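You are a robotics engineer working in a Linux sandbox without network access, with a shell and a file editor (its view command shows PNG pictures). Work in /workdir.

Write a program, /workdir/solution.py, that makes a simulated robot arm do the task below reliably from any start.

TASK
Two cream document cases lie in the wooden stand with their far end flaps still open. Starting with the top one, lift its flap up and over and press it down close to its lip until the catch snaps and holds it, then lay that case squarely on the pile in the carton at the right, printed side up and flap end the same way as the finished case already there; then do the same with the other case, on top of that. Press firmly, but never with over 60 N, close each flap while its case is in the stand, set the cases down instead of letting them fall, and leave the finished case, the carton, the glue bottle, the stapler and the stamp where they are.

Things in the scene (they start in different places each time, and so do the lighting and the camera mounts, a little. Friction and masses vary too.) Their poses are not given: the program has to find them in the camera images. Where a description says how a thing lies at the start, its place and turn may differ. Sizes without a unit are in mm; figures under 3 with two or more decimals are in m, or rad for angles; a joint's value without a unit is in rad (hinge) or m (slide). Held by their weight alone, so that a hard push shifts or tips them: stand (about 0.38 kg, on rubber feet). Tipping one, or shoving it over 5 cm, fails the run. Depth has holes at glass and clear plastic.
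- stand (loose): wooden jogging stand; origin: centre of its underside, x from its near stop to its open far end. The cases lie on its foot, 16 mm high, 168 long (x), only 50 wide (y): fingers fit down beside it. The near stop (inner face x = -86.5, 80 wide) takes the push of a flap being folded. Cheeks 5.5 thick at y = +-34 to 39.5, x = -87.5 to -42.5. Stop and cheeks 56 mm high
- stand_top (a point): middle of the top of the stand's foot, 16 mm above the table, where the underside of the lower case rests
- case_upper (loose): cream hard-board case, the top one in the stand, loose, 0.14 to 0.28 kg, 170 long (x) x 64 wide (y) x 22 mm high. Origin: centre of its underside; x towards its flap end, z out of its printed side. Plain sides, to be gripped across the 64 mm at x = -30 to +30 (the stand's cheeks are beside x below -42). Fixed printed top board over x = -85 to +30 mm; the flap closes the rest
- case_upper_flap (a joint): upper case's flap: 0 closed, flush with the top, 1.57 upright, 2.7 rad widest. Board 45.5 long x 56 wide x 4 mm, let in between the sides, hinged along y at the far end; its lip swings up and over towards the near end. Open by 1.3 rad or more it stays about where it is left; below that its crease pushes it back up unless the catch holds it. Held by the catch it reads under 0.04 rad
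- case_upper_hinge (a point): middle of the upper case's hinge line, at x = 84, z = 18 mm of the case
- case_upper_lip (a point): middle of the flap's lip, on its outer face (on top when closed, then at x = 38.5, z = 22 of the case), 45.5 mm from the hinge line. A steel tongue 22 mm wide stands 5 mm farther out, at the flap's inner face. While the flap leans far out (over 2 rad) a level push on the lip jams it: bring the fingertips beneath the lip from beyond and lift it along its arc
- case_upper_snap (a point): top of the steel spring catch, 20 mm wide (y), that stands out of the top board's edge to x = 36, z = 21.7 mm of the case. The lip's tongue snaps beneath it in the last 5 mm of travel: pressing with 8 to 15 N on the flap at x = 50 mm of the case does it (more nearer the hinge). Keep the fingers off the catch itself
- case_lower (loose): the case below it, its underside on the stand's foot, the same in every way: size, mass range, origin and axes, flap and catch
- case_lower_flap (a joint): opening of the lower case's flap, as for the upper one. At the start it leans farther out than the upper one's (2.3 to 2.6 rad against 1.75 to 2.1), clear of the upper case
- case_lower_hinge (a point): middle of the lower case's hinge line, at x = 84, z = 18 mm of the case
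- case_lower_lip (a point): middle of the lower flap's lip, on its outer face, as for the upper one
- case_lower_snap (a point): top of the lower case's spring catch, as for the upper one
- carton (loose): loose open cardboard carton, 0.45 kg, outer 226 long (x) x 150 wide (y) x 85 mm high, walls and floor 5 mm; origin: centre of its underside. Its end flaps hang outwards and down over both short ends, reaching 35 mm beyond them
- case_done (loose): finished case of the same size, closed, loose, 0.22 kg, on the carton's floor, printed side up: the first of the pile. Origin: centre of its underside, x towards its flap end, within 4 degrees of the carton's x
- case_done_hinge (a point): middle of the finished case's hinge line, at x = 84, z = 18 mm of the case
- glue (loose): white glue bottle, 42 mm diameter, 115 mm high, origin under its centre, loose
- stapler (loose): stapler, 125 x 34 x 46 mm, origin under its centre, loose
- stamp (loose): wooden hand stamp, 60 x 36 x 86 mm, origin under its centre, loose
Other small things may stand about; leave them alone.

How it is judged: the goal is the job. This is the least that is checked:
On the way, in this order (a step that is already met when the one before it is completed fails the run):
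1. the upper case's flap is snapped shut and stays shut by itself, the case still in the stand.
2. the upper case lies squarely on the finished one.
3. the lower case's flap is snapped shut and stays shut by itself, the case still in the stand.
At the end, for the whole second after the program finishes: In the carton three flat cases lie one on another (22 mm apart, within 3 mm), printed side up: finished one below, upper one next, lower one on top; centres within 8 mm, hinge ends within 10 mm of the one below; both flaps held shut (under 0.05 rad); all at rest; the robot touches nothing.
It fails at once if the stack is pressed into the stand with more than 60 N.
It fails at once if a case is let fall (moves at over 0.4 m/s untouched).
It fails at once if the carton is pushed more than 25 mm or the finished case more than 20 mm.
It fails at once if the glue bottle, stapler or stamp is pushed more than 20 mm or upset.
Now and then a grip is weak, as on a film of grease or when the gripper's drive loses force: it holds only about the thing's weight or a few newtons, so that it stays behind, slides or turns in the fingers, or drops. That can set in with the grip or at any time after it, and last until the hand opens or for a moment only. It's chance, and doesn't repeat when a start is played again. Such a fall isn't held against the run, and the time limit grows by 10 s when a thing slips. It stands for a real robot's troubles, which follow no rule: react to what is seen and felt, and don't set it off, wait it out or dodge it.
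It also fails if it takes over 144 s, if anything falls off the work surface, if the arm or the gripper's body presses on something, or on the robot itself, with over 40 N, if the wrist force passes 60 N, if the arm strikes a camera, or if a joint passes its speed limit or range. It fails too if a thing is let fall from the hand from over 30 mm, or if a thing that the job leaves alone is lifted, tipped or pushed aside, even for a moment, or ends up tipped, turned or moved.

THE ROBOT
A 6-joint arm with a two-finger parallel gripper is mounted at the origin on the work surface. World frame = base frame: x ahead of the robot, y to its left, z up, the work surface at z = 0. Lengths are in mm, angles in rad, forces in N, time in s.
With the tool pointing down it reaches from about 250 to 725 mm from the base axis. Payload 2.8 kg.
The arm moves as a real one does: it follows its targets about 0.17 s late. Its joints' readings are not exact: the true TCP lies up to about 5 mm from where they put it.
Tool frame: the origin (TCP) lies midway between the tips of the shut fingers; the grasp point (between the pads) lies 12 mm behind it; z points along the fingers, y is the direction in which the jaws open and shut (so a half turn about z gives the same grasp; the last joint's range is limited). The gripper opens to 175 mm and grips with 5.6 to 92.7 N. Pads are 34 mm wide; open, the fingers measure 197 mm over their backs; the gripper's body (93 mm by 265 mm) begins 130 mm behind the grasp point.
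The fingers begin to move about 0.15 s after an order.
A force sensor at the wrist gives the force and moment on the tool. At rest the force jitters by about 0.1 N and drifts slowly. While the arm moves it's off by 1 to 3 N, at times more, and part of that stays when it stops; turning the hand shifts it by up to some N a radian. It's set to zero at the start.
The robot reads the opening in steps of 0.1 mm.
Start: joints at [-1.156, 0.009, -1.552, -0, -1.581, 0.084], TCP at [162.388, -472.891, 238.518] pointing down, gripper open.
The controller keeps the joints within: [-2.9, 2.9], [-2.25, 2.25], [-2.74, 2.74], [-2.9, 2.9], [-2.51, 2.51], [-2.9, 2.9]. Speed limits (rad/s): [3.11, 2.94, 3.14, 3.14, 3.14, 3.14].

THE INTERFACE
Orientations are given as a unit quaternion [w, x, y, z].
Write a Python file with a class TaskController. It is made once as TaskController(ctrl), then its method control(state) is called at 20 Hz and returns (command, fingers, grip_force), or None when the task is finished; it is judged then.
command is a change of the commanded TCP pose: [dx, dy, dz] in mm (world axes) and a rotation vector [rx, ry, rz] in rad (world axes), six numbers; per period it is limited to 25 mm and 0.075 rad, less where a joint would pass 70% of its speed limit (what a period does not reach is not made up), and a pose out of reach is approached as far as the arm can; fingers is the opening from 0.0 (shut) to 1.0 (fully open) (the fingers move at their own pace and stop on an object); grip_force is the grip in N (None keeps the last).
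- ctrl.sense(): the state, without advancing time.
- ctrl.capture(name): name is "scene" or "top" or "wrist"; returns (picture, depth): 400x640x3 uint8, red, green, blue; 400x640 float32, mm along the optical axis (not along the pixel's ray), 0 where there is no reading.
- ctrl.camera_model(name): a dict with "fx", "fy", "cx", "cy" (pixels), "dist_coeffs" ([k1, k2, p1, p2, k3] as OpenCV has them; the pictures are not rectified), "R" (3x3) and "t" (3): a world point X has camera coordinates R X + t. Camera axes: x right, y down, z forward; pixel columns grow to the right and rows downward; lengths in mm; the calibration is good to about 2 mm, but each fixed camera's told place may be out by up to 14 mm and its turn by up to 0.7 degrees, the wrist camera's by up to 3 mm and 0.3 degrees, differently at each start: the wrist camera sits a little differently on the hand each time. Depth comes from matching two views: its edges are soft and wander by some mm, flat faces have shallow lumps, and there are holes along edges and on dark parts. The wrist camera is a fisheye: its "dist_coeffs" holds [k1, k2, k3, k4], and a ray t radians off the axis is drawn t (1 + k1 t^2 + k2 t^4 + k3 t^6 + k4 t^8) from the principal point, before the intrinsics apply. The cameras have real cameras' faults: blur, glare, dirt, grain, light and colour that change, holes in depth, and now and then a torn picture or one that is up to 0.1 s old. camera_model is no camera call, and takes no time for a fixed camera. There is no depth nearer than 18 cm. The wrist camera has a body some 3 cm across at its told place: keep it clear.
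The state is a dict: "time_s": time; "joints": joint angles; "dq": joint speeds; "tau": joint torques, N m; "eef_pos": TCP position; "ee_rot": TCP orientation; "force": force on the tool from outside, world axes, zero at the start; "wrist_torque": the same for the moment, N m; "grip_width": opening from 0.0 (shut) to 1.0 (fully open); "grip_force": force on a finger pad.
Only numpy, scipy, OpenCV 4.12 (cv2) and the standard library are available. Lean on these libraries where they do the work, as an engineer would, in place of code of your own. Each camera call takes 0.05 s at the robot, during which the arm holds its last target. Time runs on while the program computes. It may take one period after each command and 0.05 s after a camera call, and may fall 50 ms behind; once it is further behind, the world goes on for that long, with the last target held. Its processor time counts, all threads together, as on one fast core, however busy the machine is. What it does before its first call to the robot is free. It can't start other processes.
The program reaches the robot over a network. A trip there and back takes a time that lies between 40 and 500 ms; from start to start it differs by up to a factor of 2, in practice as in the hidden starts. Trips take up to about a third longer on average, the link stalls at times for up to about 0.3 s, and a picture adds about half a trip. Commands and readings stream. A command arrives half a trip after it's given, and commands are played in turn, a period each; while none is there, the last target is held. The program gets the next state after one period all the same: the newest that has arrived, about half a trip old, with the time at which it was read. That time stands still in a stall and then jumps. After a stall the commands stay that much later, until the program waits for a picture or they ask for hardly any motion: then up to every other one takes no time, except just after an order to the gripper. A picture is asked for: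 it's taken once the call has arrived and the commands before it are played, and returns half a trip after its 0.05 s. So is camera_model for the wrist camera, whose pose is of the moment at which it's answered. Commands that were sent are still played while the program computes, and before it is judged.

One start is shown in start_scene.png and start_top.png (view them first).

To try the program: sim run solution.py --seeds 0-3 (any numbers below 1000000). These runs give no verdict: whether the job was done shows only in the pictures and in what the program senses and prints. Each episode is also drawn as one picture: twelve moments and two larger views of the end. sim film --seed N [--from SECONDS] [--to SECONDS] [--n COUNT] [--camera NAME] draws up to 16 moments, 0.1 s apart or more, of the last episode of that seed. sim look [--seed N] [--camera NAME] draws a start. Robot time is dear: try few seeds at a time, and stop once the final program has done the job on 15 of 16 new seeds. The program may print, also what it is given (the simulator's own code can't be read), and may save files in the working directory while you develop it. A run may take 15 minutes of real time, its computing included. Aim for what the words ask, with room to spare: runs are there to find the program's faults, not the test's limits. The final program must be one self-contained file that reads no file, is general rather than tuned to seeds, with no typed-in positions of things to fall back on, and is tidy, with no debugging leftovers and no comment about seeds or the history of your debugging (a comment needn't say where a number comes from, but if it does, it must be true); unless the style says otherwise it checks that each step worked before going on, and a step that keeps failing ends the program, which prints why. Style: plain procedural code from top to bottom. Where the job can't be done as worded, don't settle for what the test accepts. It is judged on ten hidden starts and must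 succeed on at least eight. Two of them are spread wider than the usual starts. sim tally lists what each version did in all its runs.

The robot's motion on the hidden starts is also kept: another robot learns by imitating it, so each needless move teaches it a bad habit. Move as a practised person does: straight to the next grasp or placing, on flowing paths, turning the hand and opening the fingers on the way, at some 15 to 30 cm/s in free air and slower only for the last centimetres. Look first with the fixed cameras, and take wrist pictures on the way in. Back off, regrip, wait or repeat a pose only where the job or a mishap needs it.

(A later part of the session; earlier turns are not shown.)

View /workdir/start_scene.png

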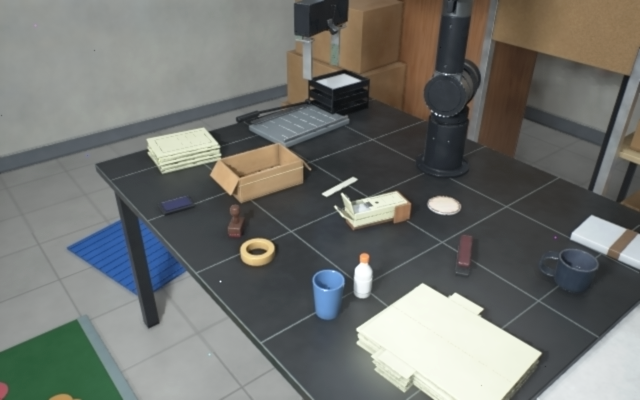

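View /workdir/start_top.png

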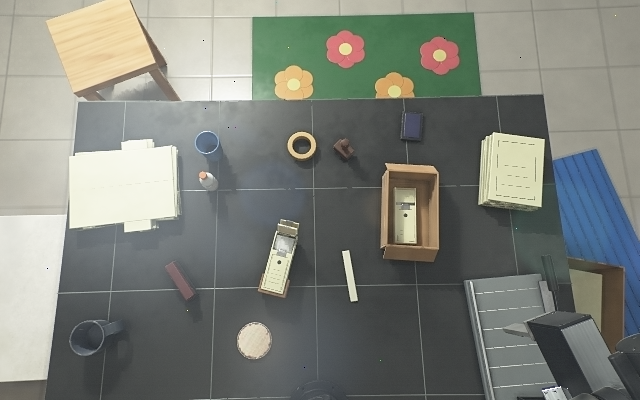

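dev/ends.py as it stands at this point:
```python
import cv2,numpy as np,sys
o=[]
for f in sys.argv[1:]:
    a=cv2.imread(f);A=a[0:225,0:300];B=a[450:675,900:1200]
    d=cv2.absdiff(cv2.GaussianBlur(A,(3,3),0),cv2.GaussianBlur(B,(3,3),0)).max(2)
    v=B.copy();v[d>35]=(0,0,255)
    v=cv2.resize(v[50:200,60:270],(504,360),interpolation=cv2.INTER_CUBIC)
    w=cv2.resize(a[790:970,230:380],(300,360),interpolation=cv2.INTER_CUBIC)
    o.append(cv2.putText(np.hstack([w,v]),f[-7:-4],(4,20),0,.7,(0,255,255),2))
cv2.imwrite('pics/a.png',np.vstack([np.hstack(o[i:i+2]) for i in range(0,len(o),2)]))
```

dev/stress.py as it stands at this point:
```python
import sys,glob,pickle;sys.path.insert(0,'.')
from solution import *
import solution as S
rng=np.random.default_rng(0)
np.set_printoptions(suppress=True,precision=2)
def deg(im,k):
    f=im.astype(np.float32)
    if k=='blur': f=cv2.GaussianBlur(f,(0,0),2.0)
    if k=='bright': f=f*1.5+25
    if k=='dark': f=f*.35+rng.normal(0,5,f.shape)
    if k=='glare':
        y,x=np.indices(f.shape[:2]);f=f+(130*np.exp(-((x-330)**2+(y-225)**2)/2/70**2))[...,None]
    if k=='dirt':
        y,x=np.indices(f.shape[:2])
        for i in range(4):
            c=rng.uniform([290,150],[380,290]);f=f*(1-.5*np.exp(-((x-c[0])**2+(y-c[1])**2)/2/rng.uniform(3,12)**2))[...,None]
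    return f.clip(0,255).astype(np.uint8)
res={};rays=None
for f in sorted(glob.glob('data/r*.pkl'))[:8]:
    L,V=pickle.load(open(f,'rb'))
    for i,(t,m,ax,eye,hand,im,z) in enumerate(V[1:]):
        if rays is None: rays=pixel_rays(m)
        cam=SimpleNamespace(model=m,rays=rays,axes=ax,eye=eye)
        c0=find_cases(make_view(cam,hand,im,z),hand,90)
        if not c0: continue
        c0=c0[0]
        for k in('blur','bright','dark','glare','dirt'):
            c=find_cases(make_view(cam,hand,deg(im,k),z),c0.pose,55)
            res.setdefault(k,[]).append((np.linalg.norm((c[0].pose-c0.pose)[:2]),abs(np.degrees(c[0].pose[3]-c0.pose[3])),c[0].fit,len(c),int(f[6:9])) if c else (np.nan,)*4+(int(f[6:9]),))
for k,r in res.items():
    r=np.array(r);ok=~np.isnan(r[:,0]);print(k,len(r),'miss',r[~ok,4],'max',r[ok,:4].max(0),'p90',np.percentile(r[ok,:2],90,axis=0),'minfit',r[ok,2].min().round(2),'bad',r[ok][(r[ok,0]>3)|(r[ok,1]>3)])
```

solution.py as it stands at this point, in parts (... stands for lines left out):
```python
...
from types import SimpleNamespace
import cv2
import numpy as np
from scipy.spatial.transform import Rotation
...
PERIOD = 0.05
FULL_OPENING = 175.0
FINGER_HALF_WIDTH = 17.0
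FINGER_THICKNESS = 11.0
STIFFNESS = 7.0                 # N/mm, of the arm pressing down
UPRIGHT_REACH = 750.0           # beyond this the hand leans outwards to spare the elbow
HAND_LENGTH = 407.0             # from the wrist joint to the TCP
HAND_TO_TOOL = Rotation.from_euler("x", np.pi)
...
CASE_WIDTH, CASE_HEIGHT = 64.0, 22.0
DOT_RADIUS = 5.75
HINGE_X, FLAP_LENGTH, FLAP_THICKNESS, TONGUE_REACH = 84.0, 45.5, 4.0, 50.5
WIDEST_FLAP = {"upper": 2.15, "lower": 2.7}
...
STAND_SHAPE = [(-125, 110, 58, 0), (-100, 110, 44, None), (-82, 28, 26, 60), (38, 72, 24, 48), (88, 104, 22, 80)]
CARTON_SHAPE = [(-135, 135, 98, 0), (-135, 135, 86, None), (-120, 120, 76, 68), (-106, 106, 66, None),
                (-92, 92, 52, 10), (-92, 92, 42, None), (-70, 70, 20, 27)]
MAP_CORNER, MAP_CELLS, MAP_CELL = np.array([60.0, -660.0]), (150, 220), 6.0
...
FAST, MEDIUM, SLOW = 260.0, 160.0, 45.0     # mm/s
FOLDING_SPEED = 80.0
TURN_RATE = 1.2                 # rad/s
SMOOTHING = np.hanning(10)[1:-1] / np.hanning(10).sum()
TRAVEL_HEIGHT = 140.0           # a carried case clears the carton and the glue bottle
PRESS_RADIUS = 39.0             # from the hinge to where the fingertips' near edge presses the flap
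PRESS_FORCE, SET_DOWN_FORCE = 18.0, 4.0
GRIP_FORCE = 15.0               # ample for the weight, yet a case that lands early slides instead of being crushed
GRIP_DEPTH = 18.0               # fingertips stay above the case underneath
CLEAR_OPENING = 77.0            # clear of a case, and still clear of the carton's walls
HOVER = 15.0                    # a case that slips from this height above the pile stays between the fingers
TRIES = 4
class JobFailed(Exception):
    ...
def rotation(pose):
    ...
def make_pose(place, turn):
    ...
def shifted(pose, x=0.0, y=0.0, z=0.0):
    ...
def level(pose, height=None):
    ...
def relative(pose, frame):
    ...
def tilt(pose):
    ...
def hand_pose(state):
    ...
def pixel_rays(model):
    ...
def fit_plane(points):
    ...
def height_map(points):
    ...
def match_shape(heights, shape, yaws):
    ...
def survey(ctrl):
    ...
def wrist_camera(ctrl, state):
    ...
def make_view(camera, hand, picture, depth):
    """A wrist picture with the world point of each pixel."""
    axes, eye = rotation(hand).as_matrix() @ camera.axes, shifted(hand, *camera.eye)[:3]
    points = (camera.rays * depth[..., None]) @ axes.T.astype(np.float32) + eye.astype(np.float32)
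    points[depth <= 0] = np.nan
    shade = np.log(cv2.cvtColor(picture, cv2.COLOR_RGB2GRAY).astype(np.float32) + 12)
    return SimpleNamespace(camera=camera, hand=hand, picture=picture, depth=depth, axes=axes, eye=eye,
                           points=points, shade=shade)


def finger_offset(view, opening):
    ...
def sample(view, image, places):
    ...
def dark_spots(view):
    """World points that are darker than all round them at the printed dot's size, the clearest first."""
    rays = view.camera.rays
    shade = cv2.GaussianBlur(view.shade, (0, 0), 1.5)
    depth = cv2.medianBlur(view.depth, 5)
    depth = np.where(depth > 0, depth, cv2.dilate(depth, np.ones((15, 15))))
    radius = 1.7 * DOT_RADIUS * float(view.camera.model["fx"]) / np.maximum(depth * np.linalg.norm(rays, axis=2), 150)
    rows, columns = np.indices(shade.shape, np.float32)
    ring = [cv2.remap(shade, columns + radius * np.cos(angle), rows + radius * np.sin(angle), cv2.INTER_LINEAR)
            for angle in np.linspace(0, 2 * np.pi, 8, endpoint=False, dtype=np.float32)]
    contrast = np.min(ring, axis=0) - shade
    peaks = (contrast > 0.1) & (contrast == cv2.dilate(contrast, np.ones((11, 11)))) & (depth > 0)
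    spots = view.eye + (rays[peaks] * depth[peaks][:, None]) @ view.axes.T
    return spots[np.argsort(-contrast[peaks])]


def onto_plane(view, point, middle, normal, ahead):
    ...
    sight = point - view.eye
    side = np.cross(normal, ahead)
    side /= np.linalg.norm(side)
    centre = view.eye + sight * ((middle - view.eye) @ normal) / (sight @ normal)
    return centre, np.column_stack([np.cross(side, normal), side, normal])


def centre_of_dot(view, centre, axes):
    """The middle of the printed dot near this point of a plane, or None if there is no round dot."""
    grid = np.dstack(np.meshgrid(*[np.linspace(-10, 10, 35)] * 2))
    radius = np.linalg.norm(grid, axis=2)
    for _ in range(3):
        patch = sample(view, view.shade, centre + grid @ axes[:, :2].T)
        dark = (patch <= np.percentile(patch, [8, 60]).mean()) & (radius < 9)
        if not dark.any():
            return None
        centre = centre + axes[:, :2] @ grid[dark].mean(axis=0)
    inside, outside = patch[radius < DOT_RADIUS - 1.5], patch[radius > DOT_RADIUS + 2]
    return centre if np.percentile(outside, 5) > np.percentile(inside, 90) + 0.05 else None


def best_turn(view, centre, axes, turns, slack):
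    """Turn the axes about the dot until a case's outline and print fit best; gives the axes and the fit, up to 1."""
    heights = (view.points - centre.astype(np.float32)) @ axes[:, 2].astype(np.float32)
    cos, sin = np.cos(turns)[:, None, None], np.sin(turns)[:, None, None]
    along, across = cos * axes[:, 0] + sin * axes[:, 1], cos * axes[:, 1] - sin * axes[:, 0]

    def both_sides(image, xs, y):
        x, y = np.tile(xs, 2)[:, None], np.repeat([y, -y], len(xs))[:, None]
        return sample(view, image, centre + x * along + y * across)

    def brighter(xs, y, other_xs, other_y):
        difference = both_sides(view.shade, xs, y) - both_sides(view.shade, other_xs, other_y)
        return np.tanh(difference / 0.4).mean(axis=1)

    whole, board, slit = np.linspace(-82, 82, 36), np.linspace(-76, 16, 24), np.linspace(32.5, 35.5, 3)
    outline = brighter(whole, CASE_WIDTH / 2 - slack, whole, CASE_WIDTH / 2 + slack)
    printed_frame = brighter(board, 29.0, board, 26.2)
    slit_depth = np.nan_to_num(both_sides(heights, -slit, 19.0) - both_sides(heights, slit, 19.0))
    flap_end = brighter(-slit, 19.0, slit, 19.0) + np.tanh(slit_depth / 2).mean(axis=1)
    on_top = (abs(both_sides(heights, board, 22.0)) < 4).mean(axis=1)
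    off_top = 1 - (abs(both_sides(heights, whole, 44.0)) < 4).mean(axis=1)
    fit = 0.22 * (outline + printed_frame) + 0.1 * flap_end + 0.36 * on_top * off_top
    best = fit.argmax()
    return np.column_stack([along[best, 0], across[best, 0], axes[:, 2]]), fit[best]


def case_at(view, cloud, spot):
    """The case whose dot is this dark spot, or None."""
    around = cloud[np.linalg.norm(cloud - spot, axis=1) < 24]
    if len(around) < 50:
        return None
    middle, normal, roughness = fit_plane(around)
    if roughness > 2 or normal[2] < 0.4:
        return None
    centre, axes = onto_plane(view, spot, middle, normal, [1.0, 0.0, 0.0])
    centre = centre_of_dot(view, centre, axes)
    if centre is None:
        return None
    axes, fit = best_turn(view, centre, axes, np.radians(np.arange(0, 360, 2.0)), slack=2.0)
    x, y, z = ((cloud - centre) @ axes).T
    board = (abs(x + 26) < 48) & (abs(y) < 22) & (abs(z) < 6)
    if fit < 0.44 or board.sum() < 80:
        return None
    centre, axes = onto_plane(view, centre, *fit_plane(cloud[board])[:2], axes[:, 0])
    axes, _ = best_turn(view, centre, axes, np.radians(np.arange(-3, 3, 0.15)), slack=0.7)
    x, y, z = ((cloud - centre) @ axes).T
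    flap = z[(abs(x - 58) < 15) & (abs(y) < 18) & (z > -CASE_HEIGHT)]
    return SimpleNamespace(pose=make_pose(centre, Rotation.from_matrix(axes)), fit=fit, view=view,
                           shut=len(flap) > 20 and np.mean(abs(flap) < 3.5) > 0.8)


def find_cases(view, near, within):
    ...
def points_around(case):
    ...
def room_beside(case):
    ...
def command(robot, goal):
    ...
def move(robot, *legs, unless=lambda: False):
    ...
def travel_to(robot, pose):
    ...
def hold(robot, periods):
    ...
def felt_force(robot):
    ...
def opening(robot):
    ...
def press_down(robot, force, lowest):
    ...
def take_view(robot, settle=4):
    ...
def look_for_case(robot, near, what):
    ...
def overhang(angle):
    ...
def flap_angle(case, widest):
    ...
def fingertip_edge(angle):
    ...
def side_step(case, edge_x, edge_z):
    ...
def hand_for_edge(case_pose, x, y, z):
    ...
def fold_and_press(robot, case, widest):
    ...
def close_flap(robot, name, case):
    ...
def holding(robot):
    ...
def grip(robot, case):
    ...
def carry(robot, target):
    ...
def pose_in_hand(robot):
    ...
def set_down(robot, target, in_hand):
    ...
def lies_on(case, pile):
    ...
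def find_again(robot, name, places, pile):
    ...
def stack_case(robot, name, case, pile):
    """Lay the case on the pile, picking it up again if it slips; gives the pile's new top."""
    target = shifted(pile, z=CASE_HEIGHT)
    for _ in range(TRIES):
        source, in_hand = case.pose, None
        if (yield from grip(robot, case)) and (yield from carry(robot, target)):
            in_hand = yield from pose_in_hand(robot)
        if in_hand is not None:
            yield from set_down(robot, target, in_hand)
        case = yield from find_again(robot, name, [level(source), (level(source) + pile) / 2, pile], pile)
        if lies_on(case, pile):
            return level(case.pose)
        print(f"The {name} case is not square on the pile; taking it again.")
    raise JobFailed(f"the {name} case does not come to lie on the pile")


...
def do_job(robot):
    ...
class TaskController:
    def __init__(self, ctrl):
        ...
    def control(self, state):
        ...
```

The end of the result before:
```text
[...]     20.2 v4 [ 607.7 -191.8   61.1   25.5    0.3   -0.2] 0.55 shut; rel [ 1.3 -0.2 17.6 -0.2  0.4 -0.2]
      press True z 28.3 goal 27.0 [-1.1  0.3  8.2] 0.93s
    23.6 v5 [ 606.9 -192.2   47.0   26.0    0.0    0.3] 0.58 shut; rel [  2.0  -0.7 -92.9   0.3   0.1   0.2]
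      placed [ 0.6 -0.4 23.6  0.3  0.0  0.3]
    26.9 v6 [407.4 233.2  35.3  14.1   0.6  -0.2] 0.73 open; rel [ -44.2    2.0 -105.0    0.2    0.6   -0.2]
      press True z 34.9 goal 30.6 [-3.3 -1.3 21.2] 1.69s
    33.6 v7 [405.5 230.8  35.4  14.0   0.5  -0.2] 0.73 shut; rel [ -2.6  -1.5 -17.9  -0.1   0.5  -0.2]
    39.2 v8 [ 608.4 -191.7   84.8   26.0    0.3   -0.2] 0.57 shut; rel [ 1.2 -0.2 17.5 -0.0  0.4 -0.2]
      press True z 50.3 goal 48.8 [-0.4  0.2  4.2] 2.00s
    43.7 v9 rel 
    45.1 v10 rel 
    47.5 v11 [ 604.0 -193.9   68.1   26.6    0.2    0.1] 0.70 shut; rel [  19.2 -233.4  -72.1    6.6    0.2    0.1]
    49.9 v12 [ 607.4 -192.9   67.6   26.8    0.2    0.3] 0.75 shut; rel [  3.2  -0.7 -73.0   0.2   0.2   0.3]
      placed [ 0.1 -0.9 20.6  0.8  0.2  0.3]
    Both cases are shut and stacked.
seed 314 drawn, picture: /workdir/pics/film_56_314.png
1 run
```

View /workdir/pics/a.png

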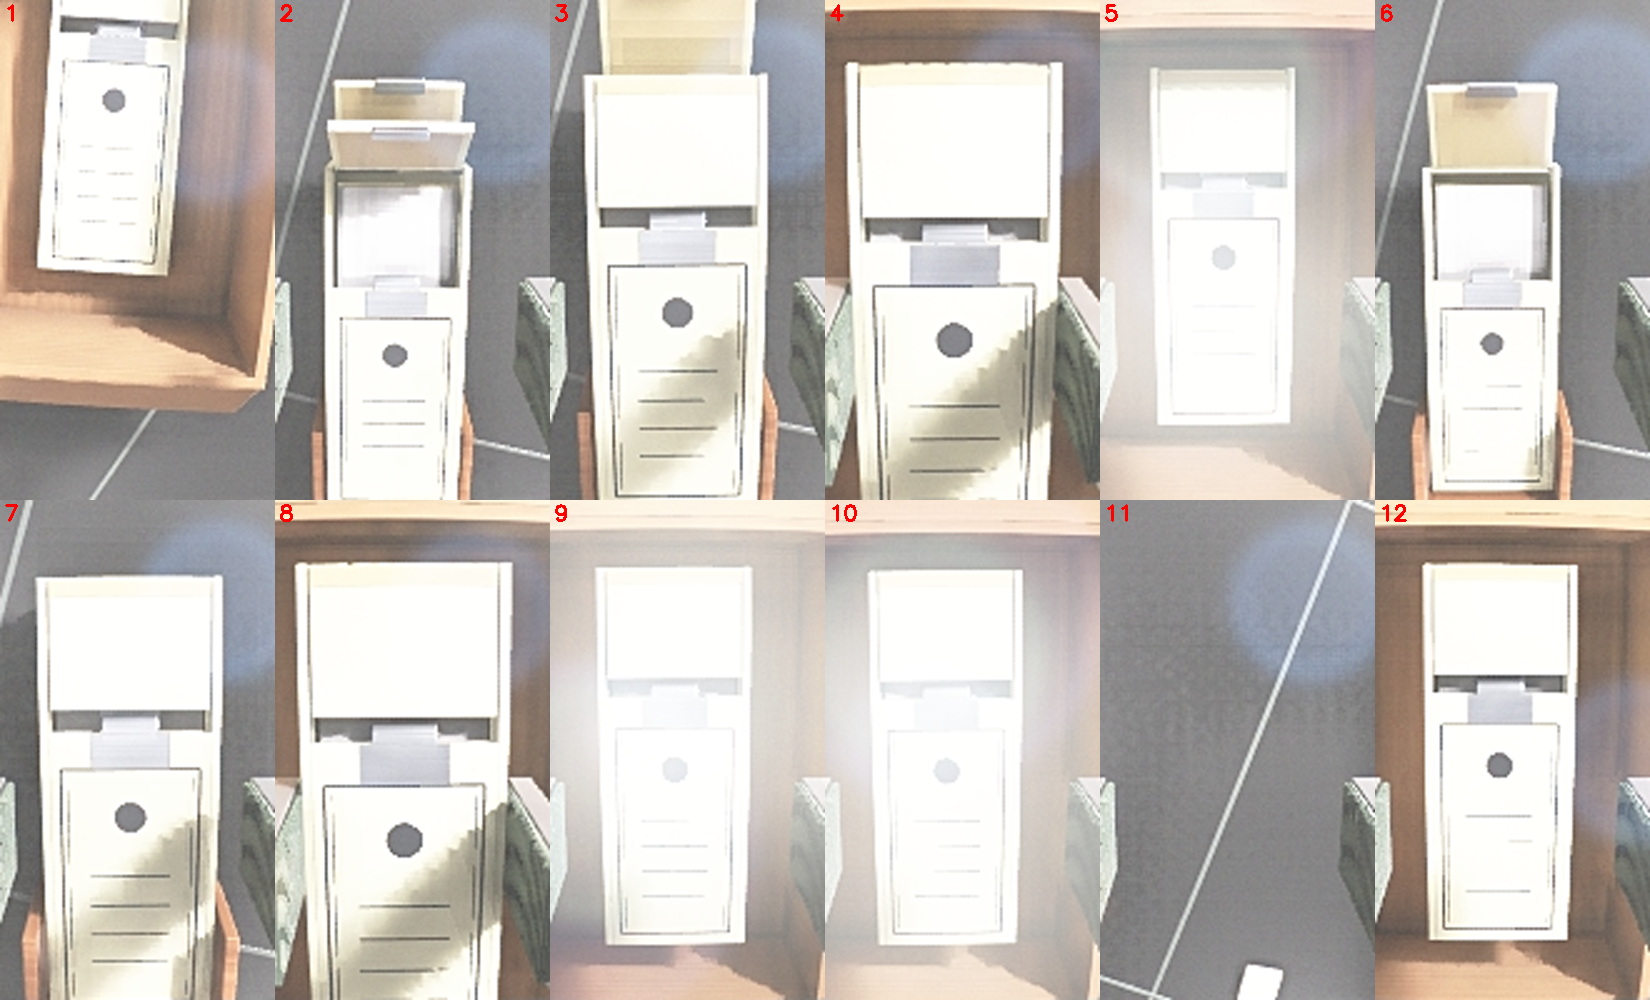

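```bash
cd /workdir; cp solution.py dev/prev.py; python - <<'E'
s=open('solution.py').read()
def rep(a,b,n=1):
    global s
    assert s.count(a)>=1,a
    s=s.replace(a,b)
rep("np.log(cv2.cvtColor(picture, cv2.COLOR_RGB2GRAY).astype(np.float32) + 12)","cv2.cvtColor(picture, cv2.COLOR_RGB2GRAY).astype(np.float32)")
rep("(contrast > 0.1)","(contrast > 4)")
rep('''def centre_of_dot(view, centre, axes):
    """The middle of the printed dot near this point of a plane, or None if there is no round dot."""''','''def find_dot(view, centre, axes):
    """The middle and the contrast of the printed dot near this point of a plane, or None if there is no round dot."""''')
rep('''    return centre if np.percentile(outside, 5) > np.percentile(inside, 90) + 0.05 else None
''','''    contrast = np.median(outside) - np.median(inside)
    is_round = np.percentile(outside, 5) - np.percentile(inside, 90) > 0.15 * contrast
    return (centre, contrast) if is_round and contrast > 5 else None
''')
rep('''def best_turn(view, centre, axes, turns, slack):
    """Turn the axes about the dot until a case's outline and print fit best; gives the axes and the fit, up to 1."""''','''def best_turn(view, centre, axes, contrast, turns, slack):
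    """Turn the axes about the dot until a case's outline and print fit best; gives the axes and the fit, up to 1.

    Edges are weighed against the dot's contrast, since glare and shade weaken both alike.
    """''')
rep("np.tanh(difference / 0.4)","np.tanh(difference / (0.35 * contrast))")
rep('''    centre = centre_of_dot(view, centre, axes)
    if centre is None:
        return None
''','''    dot = find_dot(view, centre, axes)
    if dot is None:
        return None
    centre, contrast = dot
''')
rep("best_turn(view, centre, axes, np.radians","best_turn(view, centre, axes, contrast, np.radians")
rep('''        print(f"The {name} case is not square on the pile; taking it again.")''','''        print(f"The {name} case has slipped or is not square on the pile; taking it again.")''')
open('solution.py','w').write(s)
E
cat > dev/cmp.py <<'E'
import sys,glob,pickle,time;sys.path[:0]=['.','dev']
import solution as N, prev as P, numpy as np
from types import SimpleNamespace
rays=None;d=[];extra=[];fits=[];T=[]
for f in sorted(glob.glob('data/r*.pkl'))+sorted(glob.glob('old/r*.pkl')):
    L,V=pickle.load(open(f,'rb'))
    for i,(t,m,ax,eye,hand,im,z) in enumerate(V):
        if rays is None: rays=N.pixel_rays(m)
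        cam=SimpleNamespace(model=m,rays=rays,axes=ax,eye=eye)
        a=P.find_cases(P.make_view(cam,hand,im,z),hand,300);t=time.process_time();b=N.find_cases(N.make_view(cam,hand,im,z),hand,300);T.append(time.process_time()-t)
        for c in a:
            k=[e for e in b if np.linalg.norm(e.pose[:3]-c.pose[:3])<5]
            if k: d.append((np.linalg.norm(k[0].pose[:3]-c.pose[:3]),np.degrees(abs(k[0].pose[3]-c.pose[3]))));fits.append(k[0].fit)
            else: print('lost',f,i,c.pose[:3].round(),round(c.fit,2),round(np.linalg.norm(c.pose[:2]-hand[:2])))
        for e in b:
            if not any(np.linalg.norm(e.pose[:3]-c.pose[:3])<5 for c in a): print('new',f,i,e.pose[:3].round(),np.degrees(e.pose[3]).round(1),round(e.fit,2),e.shut)
print(len(d),np.max(d,0),np.percentile(d,90,axis=0),np.percentile(fits,[0,5,50]),max(T))
E
python dev/cmp.py; python dev/stress.py
```

```text
new data/r616.pkl 9 [ 607. -192.   69.] 27.3 0.83 True
new data/r616.pkl 10 [ 607. -192.   66.] 25.6 0.8 True
300 [0.58522387 2.10002414] [0.08118648 0.44969013] [0.49631756 0.61231303 0.78428537] 0.08924829400000078
blur 67 miss [] max [0.82 1.5  0.88 2.  ] p90 [0.12 0.9 ] minfit 0.53 bad []
bright 67 miss [  0.   0.   0.   0.   0. 616. 616. 616. 616.] max [0.26 1.5  0.85 1.  ] p90 [0.14 0.91] minfit 0.5 bad []
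dark 67 miss [616.] max [0.47 1.65 0.88 1.  ] p90 [0.09 0.75] minfit 0.5 bad []
glare 67 miss [  0.   0.   0.   0.   0.   0.   0.   0.   0. 346. 346. 616. 616. 616.
 616. 616. 616. 616. 616. 616. 616.] max [0.57 2.1  0.84 2.  ] p90 [0.2  0.95] minfit 0.5 bad []
dirt 67 miss [346. 346. 616.] max [1.96 2.65 0.88 2.  ] p90 [0.31 0.79] minfit 0.49 bad []
```

```bash
cd /workdir; python - <<'E'
s=open('solution.py').read()
a="""        case = yield from find_again(robot, name, [level(source), (level(source) + pile) / 2, pile], pile)
"""
assert a in s
s=s.replace(a,"""        case = yield from find_again(robot, name, [source, (source + pile) / 2, shifted(pile, -25)], pile)
""").replace("source, in_hand = case.pose, None","source, in_hand = level(case.pose), None")
open('solution.py','w').write(s)
E
awk 'length>120' solution.py; sim run solution.py --seeds 314,400-406 | tee /tmp/o.txt | grep -v "drawn\|printed"; python dev/ends.py $(grep drawn /tmp/o.txt | awk '{print $NF}')
```

View /workdir/pics/a.png

```text
seed 314: ran (45.61 s, 0.63 s of it while the program computed)
  peaks (forces smoothed over 0.04 s; joint_speed as a share of its limit): {'wrist_N': 32.57, 'joint_speed': 0.21}
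    Both cases are shut and stacked.
seed 400: ran (40.51 s, 0.67 s of it while the program computed)
  peaks (forces smoothed over 0.04 s; joint_speed as a share of its limit): {'wrist_N': 29.04, 'joint_speed': 0.21}
    Both cases are shut and stacked.
seed 401: ran (40.88 s, 0.6 s of it while the program computed)
  peaks (forces smoothed over 0.04 s; joint_speed as a share of its limit): {'wrist_N': 34.24, 'joint_speed': 0.22}
    Both cases are shut and stacked.
seed 402: ran (38.33 s, 0.66 s of it while the program computed)
  peaks (forces smoothed over 0.04 s; joint_speed as a share of its limit): {'wrist_N': 30.5, 'joint_speed': 0.17}
    Both cases are shut and stacked.
seed 403: ran (45.63 s, 0.57 s of it while the program computed)
  peaks (forces smoothed over 0.04 s; joint_speed as a share of its limit): {'wrist_N': 36.17, 'joint_speed': 0.19}
    Both cases are shut and stacked.
seed 404: ran (41.15 s, 0.63 s of it while the program computed)
  peaks (forces smoothed over 0.04 s; joint_speed as a share of its limit): {'wrist_N': 22.59, 'joint_speed': 0.25}
    Both cases are shut and stacked.
seed 405: ran (42.92 s, 0.68 s of it while the program computed)
  peaks (forces smoothed over 0.04 s; joint_speed as a share of its limit): {'wrist_N': 35.32, 'joint_speed': 0.18}
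    The upper case has slipped or is not square on the pile; taking it again.
    Both cases are shut and stacked.
seed 406: ran (36.01 s, 0.68 s of it while the program computed)
  peaks (forces smoothed over 0.04 s; joint_speed as a share of its limit): {'wrist_N': 32.15, 'joint_speed': 0.25}
    Both cases are shut and stacked.
8 run
```

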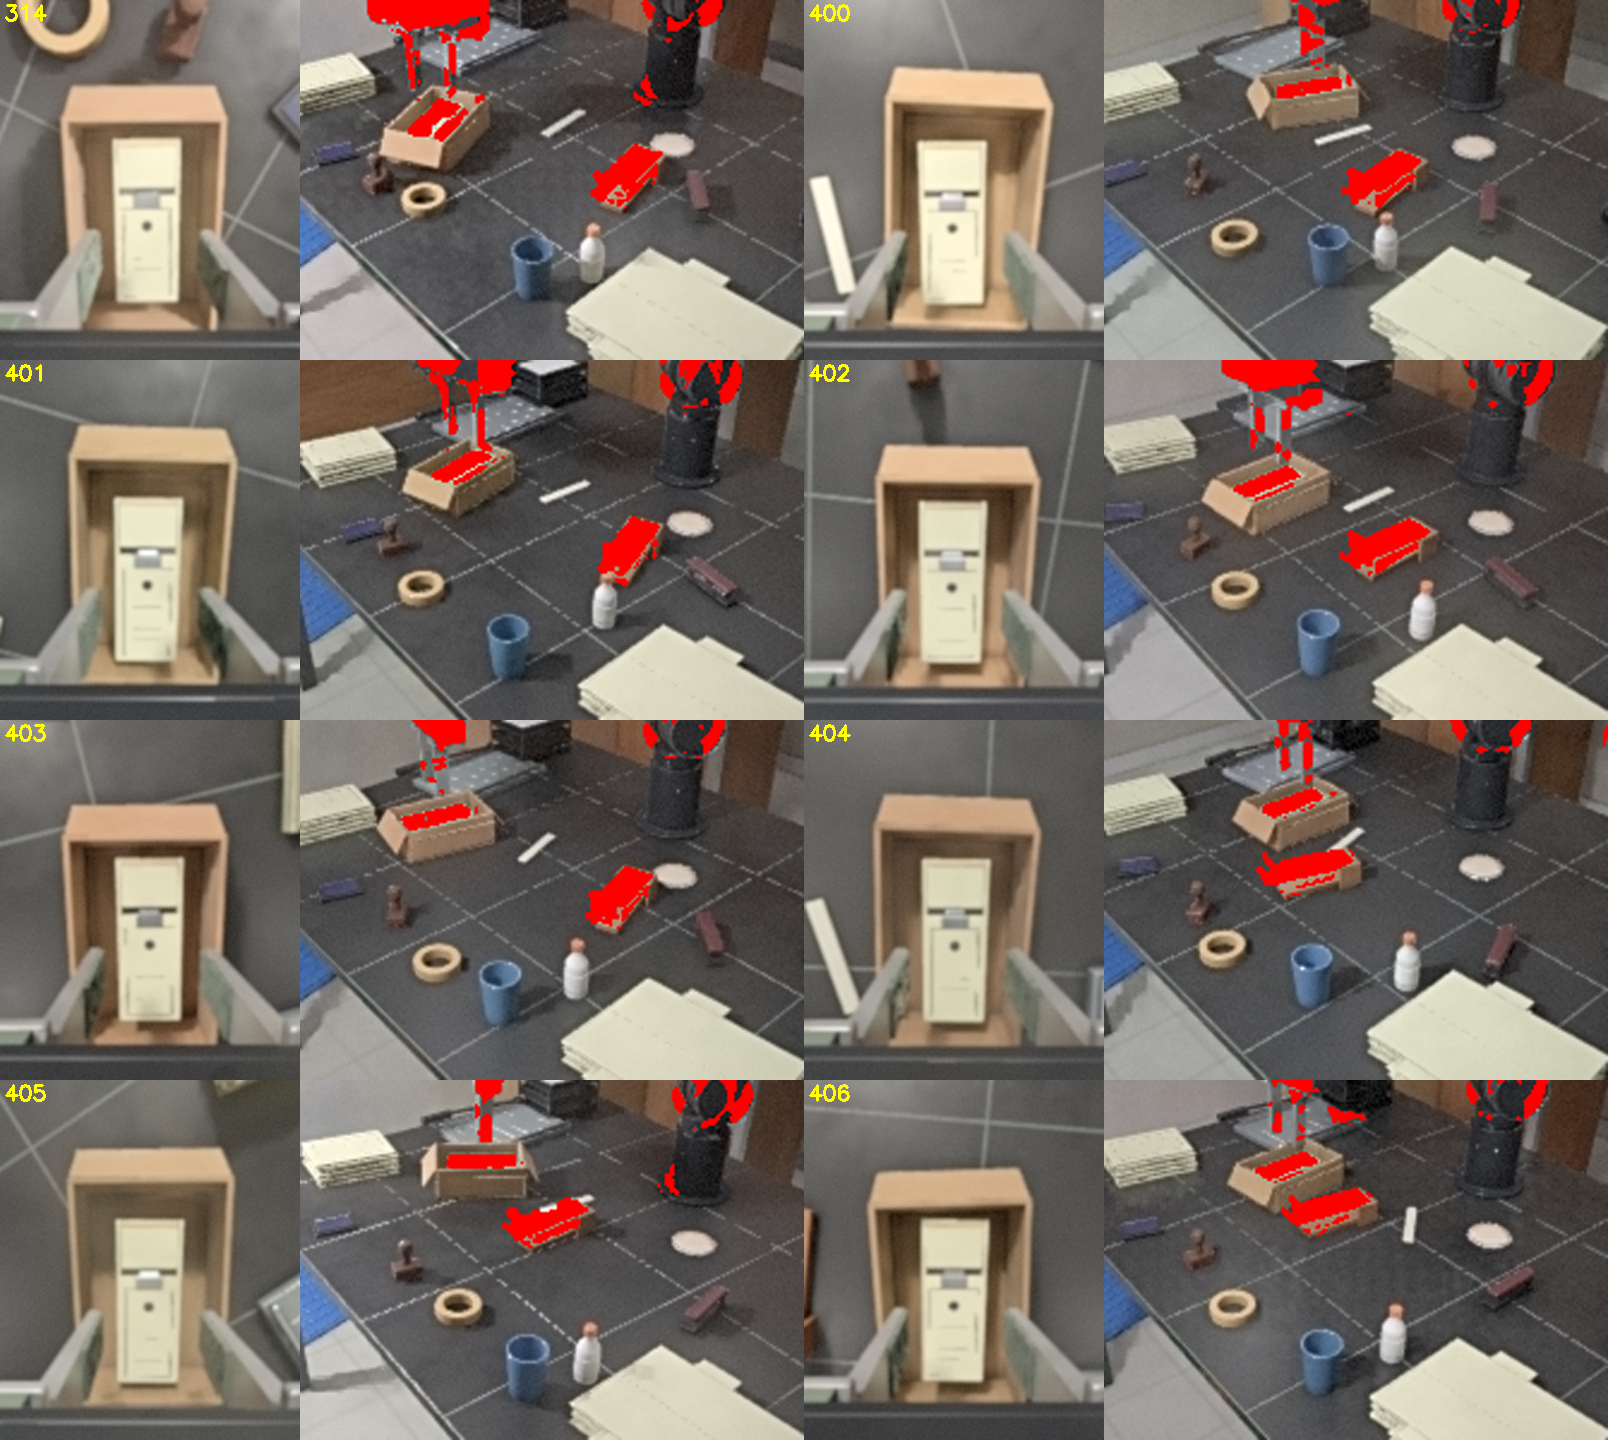

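```bash
cd /workdir; sim run solution.py --seeds 407-415 | tee /tmp/o.txt | grep -v "drawn\|printed"; f=$(grep drawn /tmp/o.txt | awk '{print $NF}'); python dev/ends.py $f $(echo $f | awk '{print $1}'); sim film --seed 405 --from 11.5 --to 22 --n 12 --camera wrist; sim tally | tail -12
```

View /workdir/pics/a.png

```text
seed 407: ran (42.7 s, 0.68 s of it while the program computed)
  peaks (forces smoothed over 0.04 s; joint_speed as a share of its limit): {'wrist_N': 35.0, 'joint_speed': 0.19}
    Both cases are shut and stacked.
seed 408: ran (38.73 s, 0.68 s of it while the program computed)
  peaks (forces smoothed over 0.04 s; joint_speed as a share of its limit): {'wrist_N': 25.82, 'joint_speed': 0.22}
    Both cases are shut and stacked.
seed 409: ran (47.94 s, 0.82 s of it while the program computed)
  peaks (forces smoothed over 0.04 s; joint_speed as a share of its limit): {'wrist_N': 33.84, 'joint_speed': 0.21}
    The upper case has slipped or is not square on the pile; taking it again.
    Both cases are shut and stacked.
seed 410: ran (39.62 s, 0.68 s of it while the program computed)
  peaks (forces smoothed over 0.04 s; joint_speed as a share of its limit): {'wrist_N': 24.48, 'joint_speed': 0.18}
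    Both cases are shut and stacked.
seed 411: ran (40.86 s, 0.58 s of it while the program computed)
  peaks (forces smoothed over 0.04 s; joint_speed as a share of its limit): {'wrist_N': 35.21, 'joint_speed': 0.21}
    Both cases are shut and stacked.
seed 412: ran (50.68 s, 0.71 s of it while the program computed)
  peaks (forces smoothed over 0.04 s; joint_speed as a share of its limit): {'wrist_N': 33.95, 'joint_speed': 0.23}
    The upper case has slipped or is not square on the pile; taking it again.
    Both cases are shut and stacked.
seed 413: ran (39.63 s, 0.63 s of it while the program computed)
  peaks (forces smoothed over 0.04 s; joint_speed as a share of its limit): {'wrist_N': 34.11, 'joint_speed': 0.18}
    Both cases are shut and stacked.
seed 414: ran (43.26 s, 0.74 s of it while the program computed)
  peaks (forces smoothed over 0.04 s; joint_speed as a share of its limit): {'wrist_N': 22.35, 'joint_speed': 0.24}
    Both cases are shut and stacked.
seed 415: ran (37.13 s, 0.57 s of it while the program computed)
  peaks (forces smoothed over 0.04 s; joint_speed as a share of its limit): {'wrist_N': 30.63, 'joint_speed': 0.26}
    Both cases are shut and stacked.
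9 run
picture: /workdir/pics/part_5_405.png
version 3, dev/probe3.py: 1 runs, on seeds 0; peak wrist force 27 N, highest fall 0 mm, largest shift of a thing to be left alone 0 mm
version 4, dev/try.py: 2 runs, on seeds 0-1; peak wrist force 30 N, highest fall 0 mm, largest shift of a thing to be left alone 0 mm
version 5, dev/try.py: 6 runs, on seeds 2-7; peak wrist force 44 N, highest fall 0 mm, largest shift of a thing to be left alone 0 mm
version 6, dev/try.py: 3 runs, on seeds 0,2,4; peak wrist force 34 N, highest fall 107 mm, largest shift of a thing to be left alone 2 mm
version 7, dev/try.py: 1 runs, on seeds 8; peak wrist force 2 N, highest fall 0 mm, largest shift of a thing to be left alone 0 mm
version 8, dev/try.py: 3 runs, on seeds 3,5-6; peak wrist force 35 N, highest fall 111 mm, largest shift of a thing to be left alone 6 mm
version 9, dev/try.py: 6 runs, on seeds 110,158,170,174,194,214; peak wrist force 2 N, highest fall 0 mm, largest shift of a thing to be left alone 0 mm
version 10, dev/try.py: 3 runs, on seeds 110,158,214; peak wrist force 29 N, highest fall 0 mm, largest shift of a thing to be left alone 0 mm
version 11, dev/try.py: 2 runs, on seeds 110,158; peak wrist force 29 N, highest fall 0 mm, largest shift of a thing to be left alone 0 mm
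version 12, solution.py: 16 runs, on seeds 300-315; peak wrist force 38 N, highest fall 0 mm, largest shift of a thing to be left alone 0 mm
version 13, dev/try.py: 1 runs, on seeds 314; peak wrist force 32 N, highest fall 0 mm, largest shift of a thing to be left alone 0 mm
version 14, solution.py as it stands: 17 runs, on seeds 314,400-415; peak wrist force 36 N, highest fall 0 mm, largest shift of a thing to be left alone 0 mm
```

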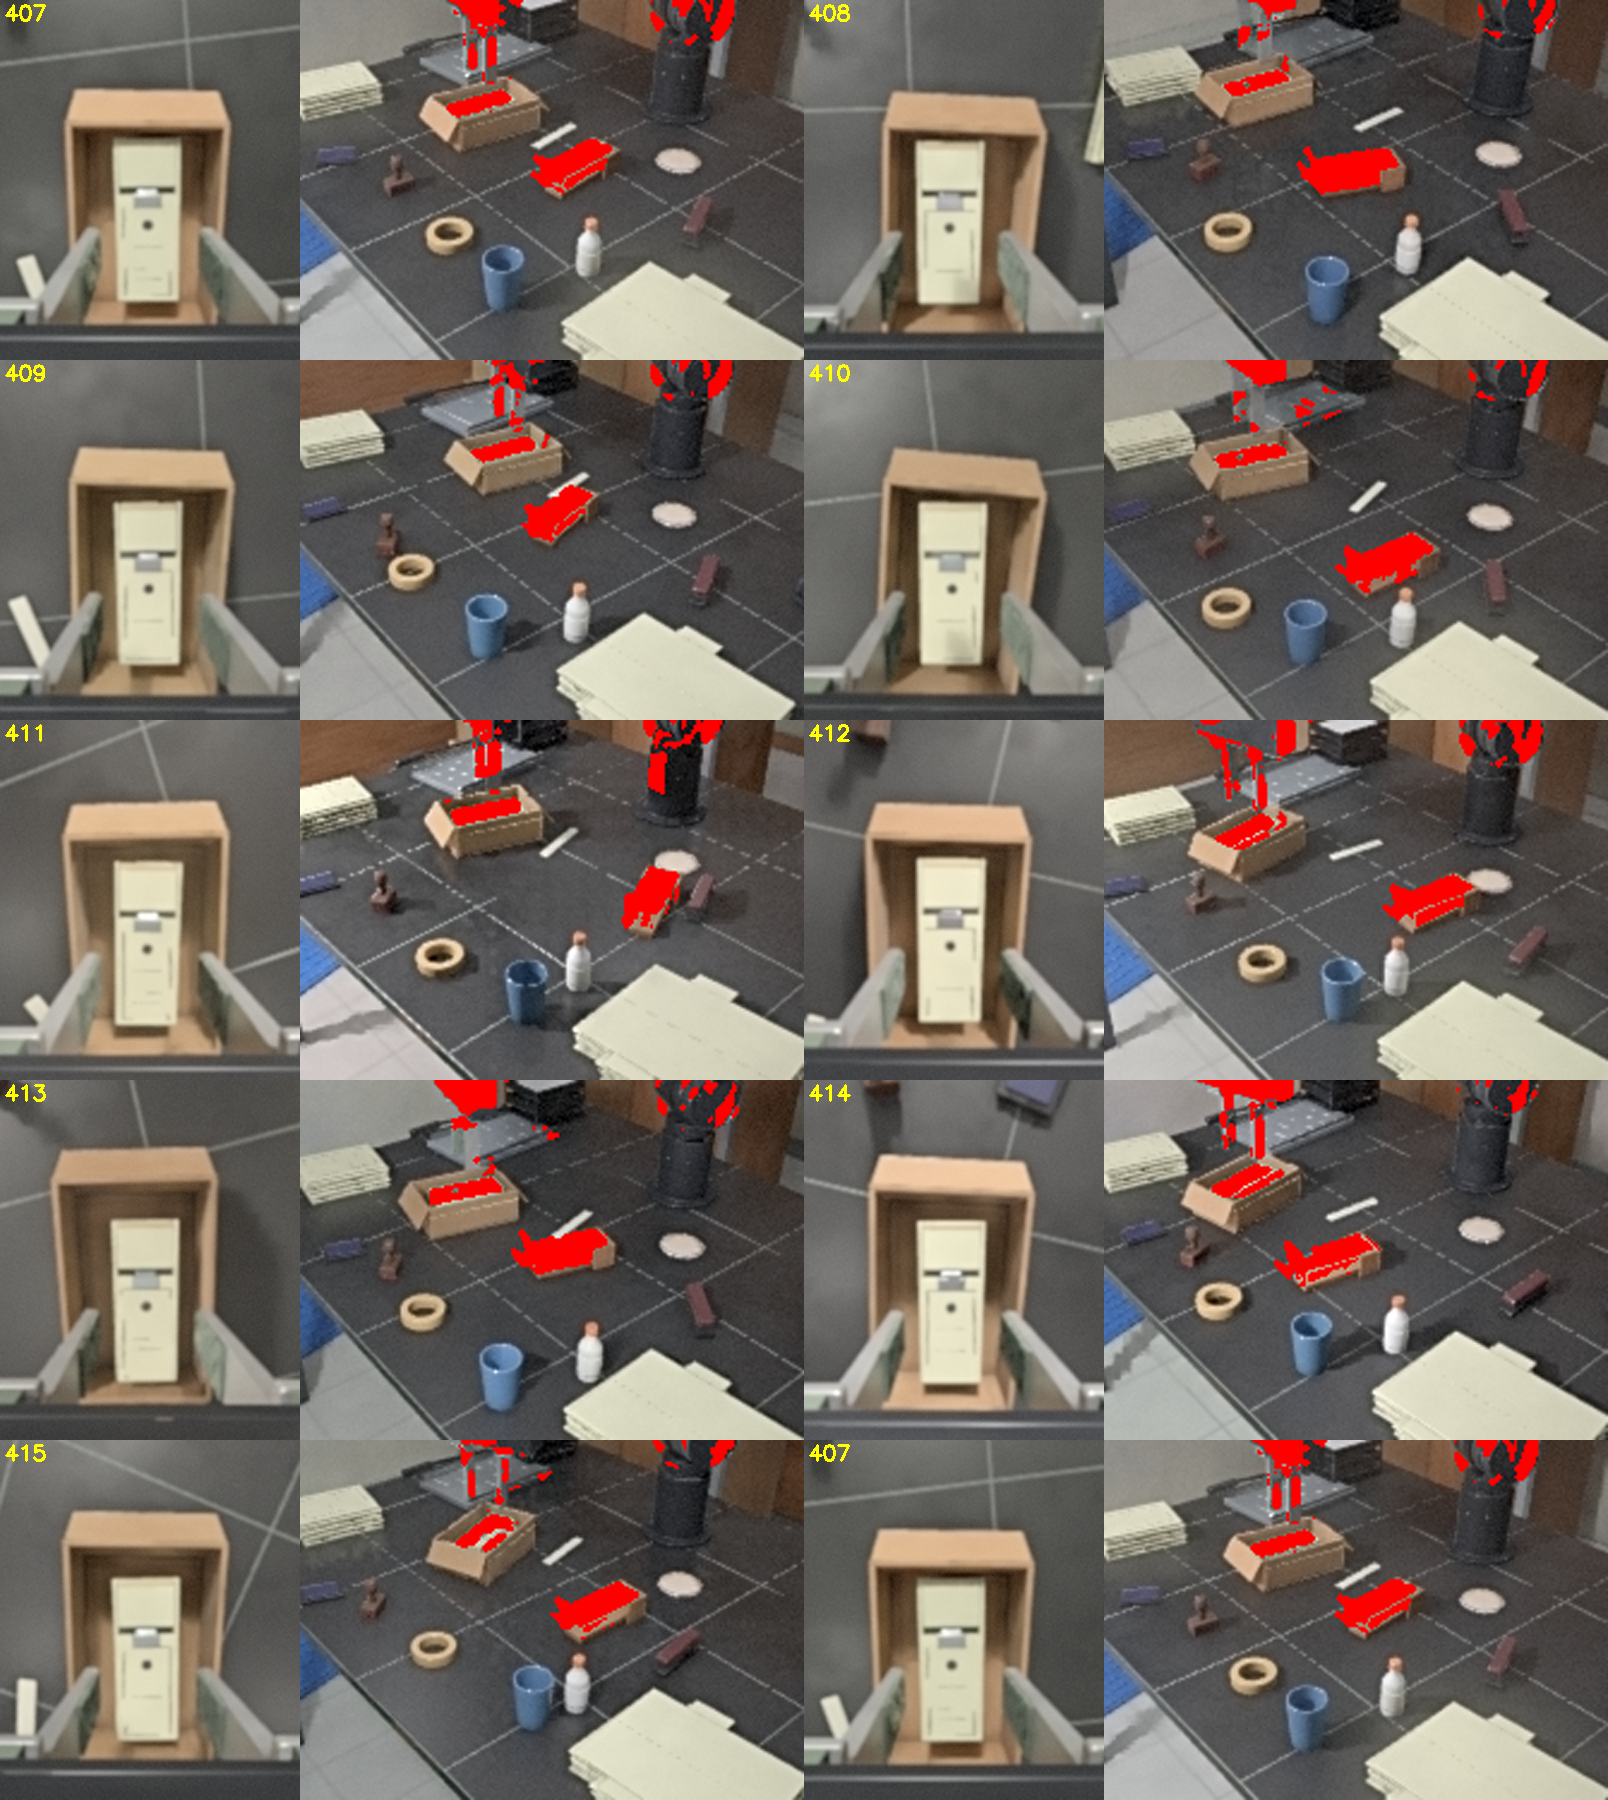

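```bash
cd /workdir; sim film --seed 405 --from 12 --to 16.5 --n 16 --camera wrist;sim film --seed 409 --from 13 --to 17.5 --n 16 --camera wrist; sim film --seed 412 --from 13 --to 17.5 --n 16 --camera wrist; python - <<'E'
import cv2,numpy as np,glob,os
o=[]
for s in(405,409,412):
    a=cv2.imread(max(glob.glob(f'pics/part_*_{s}.png'),key=os.path.getmtime))
    t=[np.vstack([a[r*225:r*225+14,c*300:c*300+100],a[r*225+60:r*225+145,c*300+100:c*300+200]]) for r in range(4) for c in range(4)]
    o+=[np.hstack(t[:8]),np.hstack(t[8:])]
cv2.imwrite('pics/a.png',cv2.resize(np.vstack(o),None,fx=2,fy=2,interpolation=cv2.INTER_CUBIC))
E
```

View /workdir/pics/a.png

```text
picture: /workdir/pics/part_6_405.png
picture: /workdir/pics/part_7_409.png
picture: /workdir/pics/part_8_412.png
```

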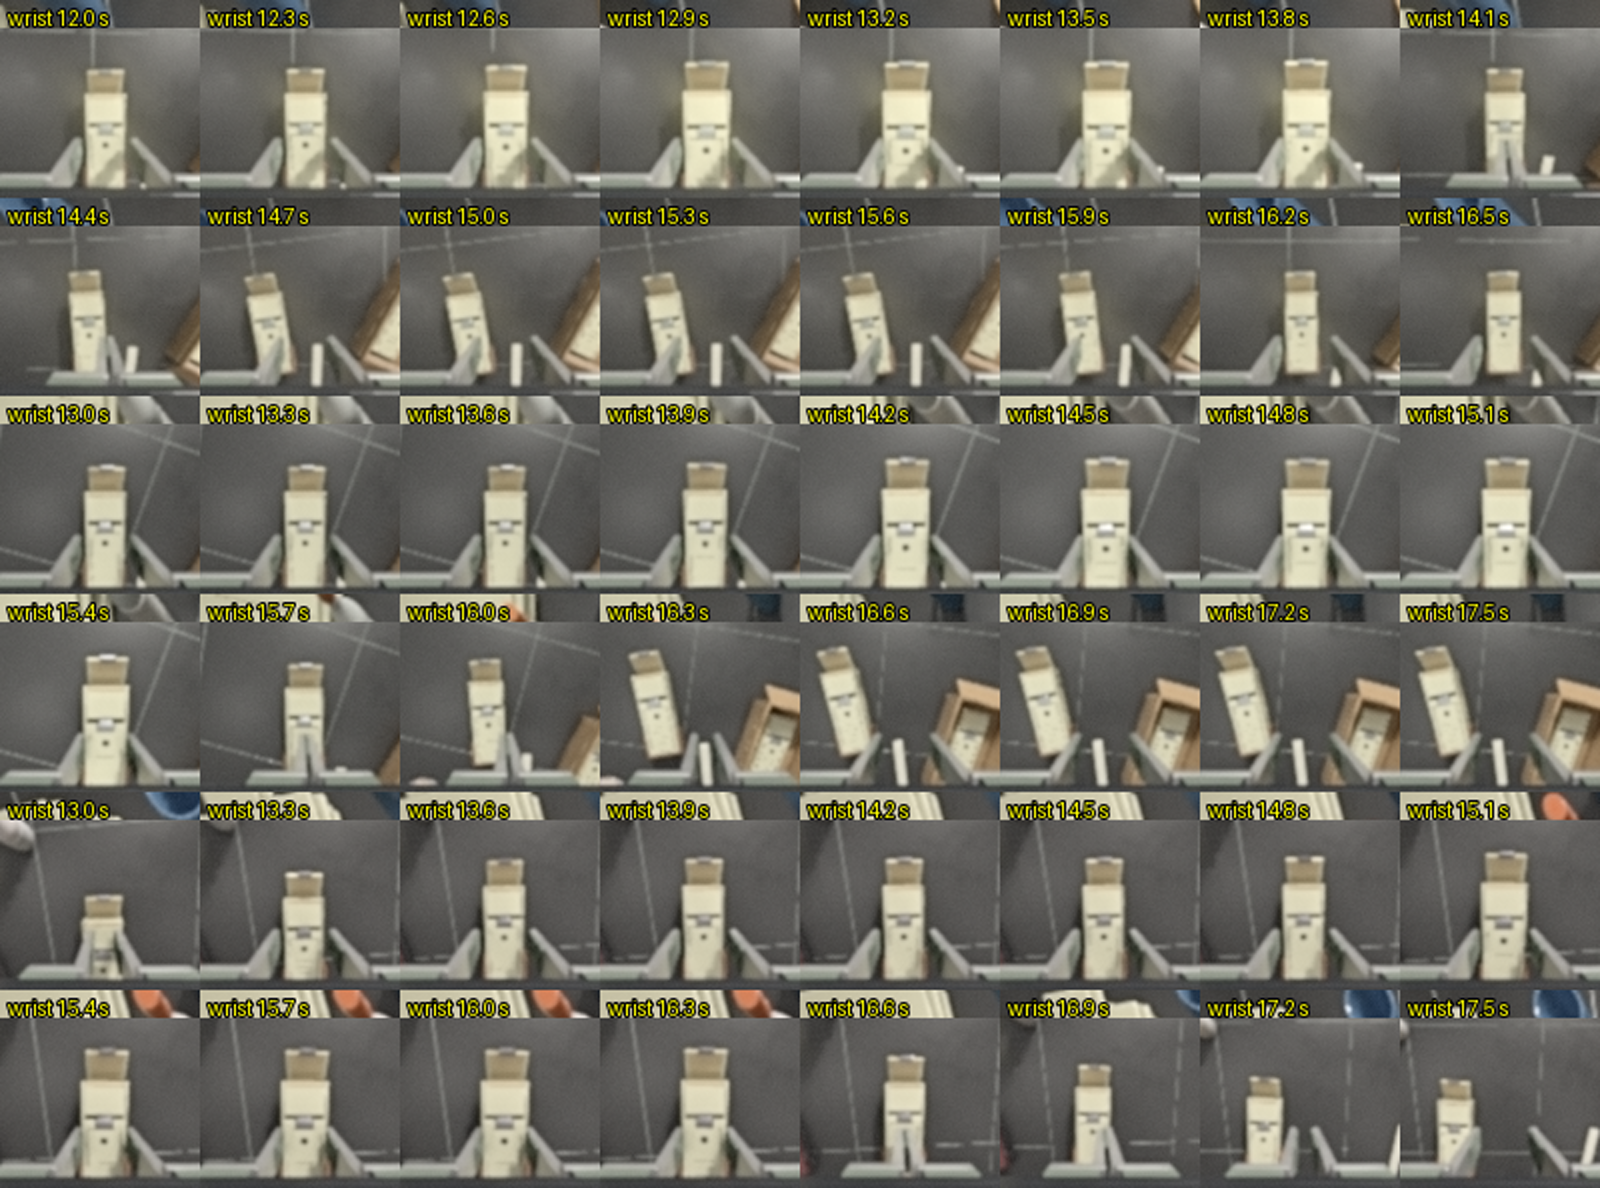

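```bash
cd /workdir; sim run solution.py --seeds 309,409,412 | grep -v "drawn\|printed"; sim tally | tail -1; rm -rf __pycache__; grep -n -i "seed\|debug\|pickle\|open(" solution.py; wc -l solution.py
```

```text
seed 309: ran (41.81 s, 0.41 s of it while the program computed)
  peaks (forces smoothed over 0.04 s; joint_speed as a share of its limit): {'wrist_N': 30.42, 'joint_speed': 0.17}
    Both cases are shut and stacked.
seed 409: ran (47.56 s, 0.68 s of it while the program computed)
  peaks (forces smoothed over 0.04 s; joint_speed as a share of its limit): {'wrist_N': 33.64, 'joint_speed': 0.21}
    The lower case has slipped or is not square on the pile; taking it again.
    Both cases are shut and stacked.
seed 412: ran (44.53 s, 0.42 s of it while the program computed)
  peaks (forces smoothed over 0.04 s; joint_speed as a share of its limit): {'wrist_N': 34.18, 'joint_speed': 0.22}
    Both cases are shut and stacked.
3 run
version 14, solution.py as it stands: 20 runs, on seeds 309,314,400-415; peak wrist force 36 N, highest fall 0 mm, largest shift of a thing to be left alone 0 mm
651 solution.py
```

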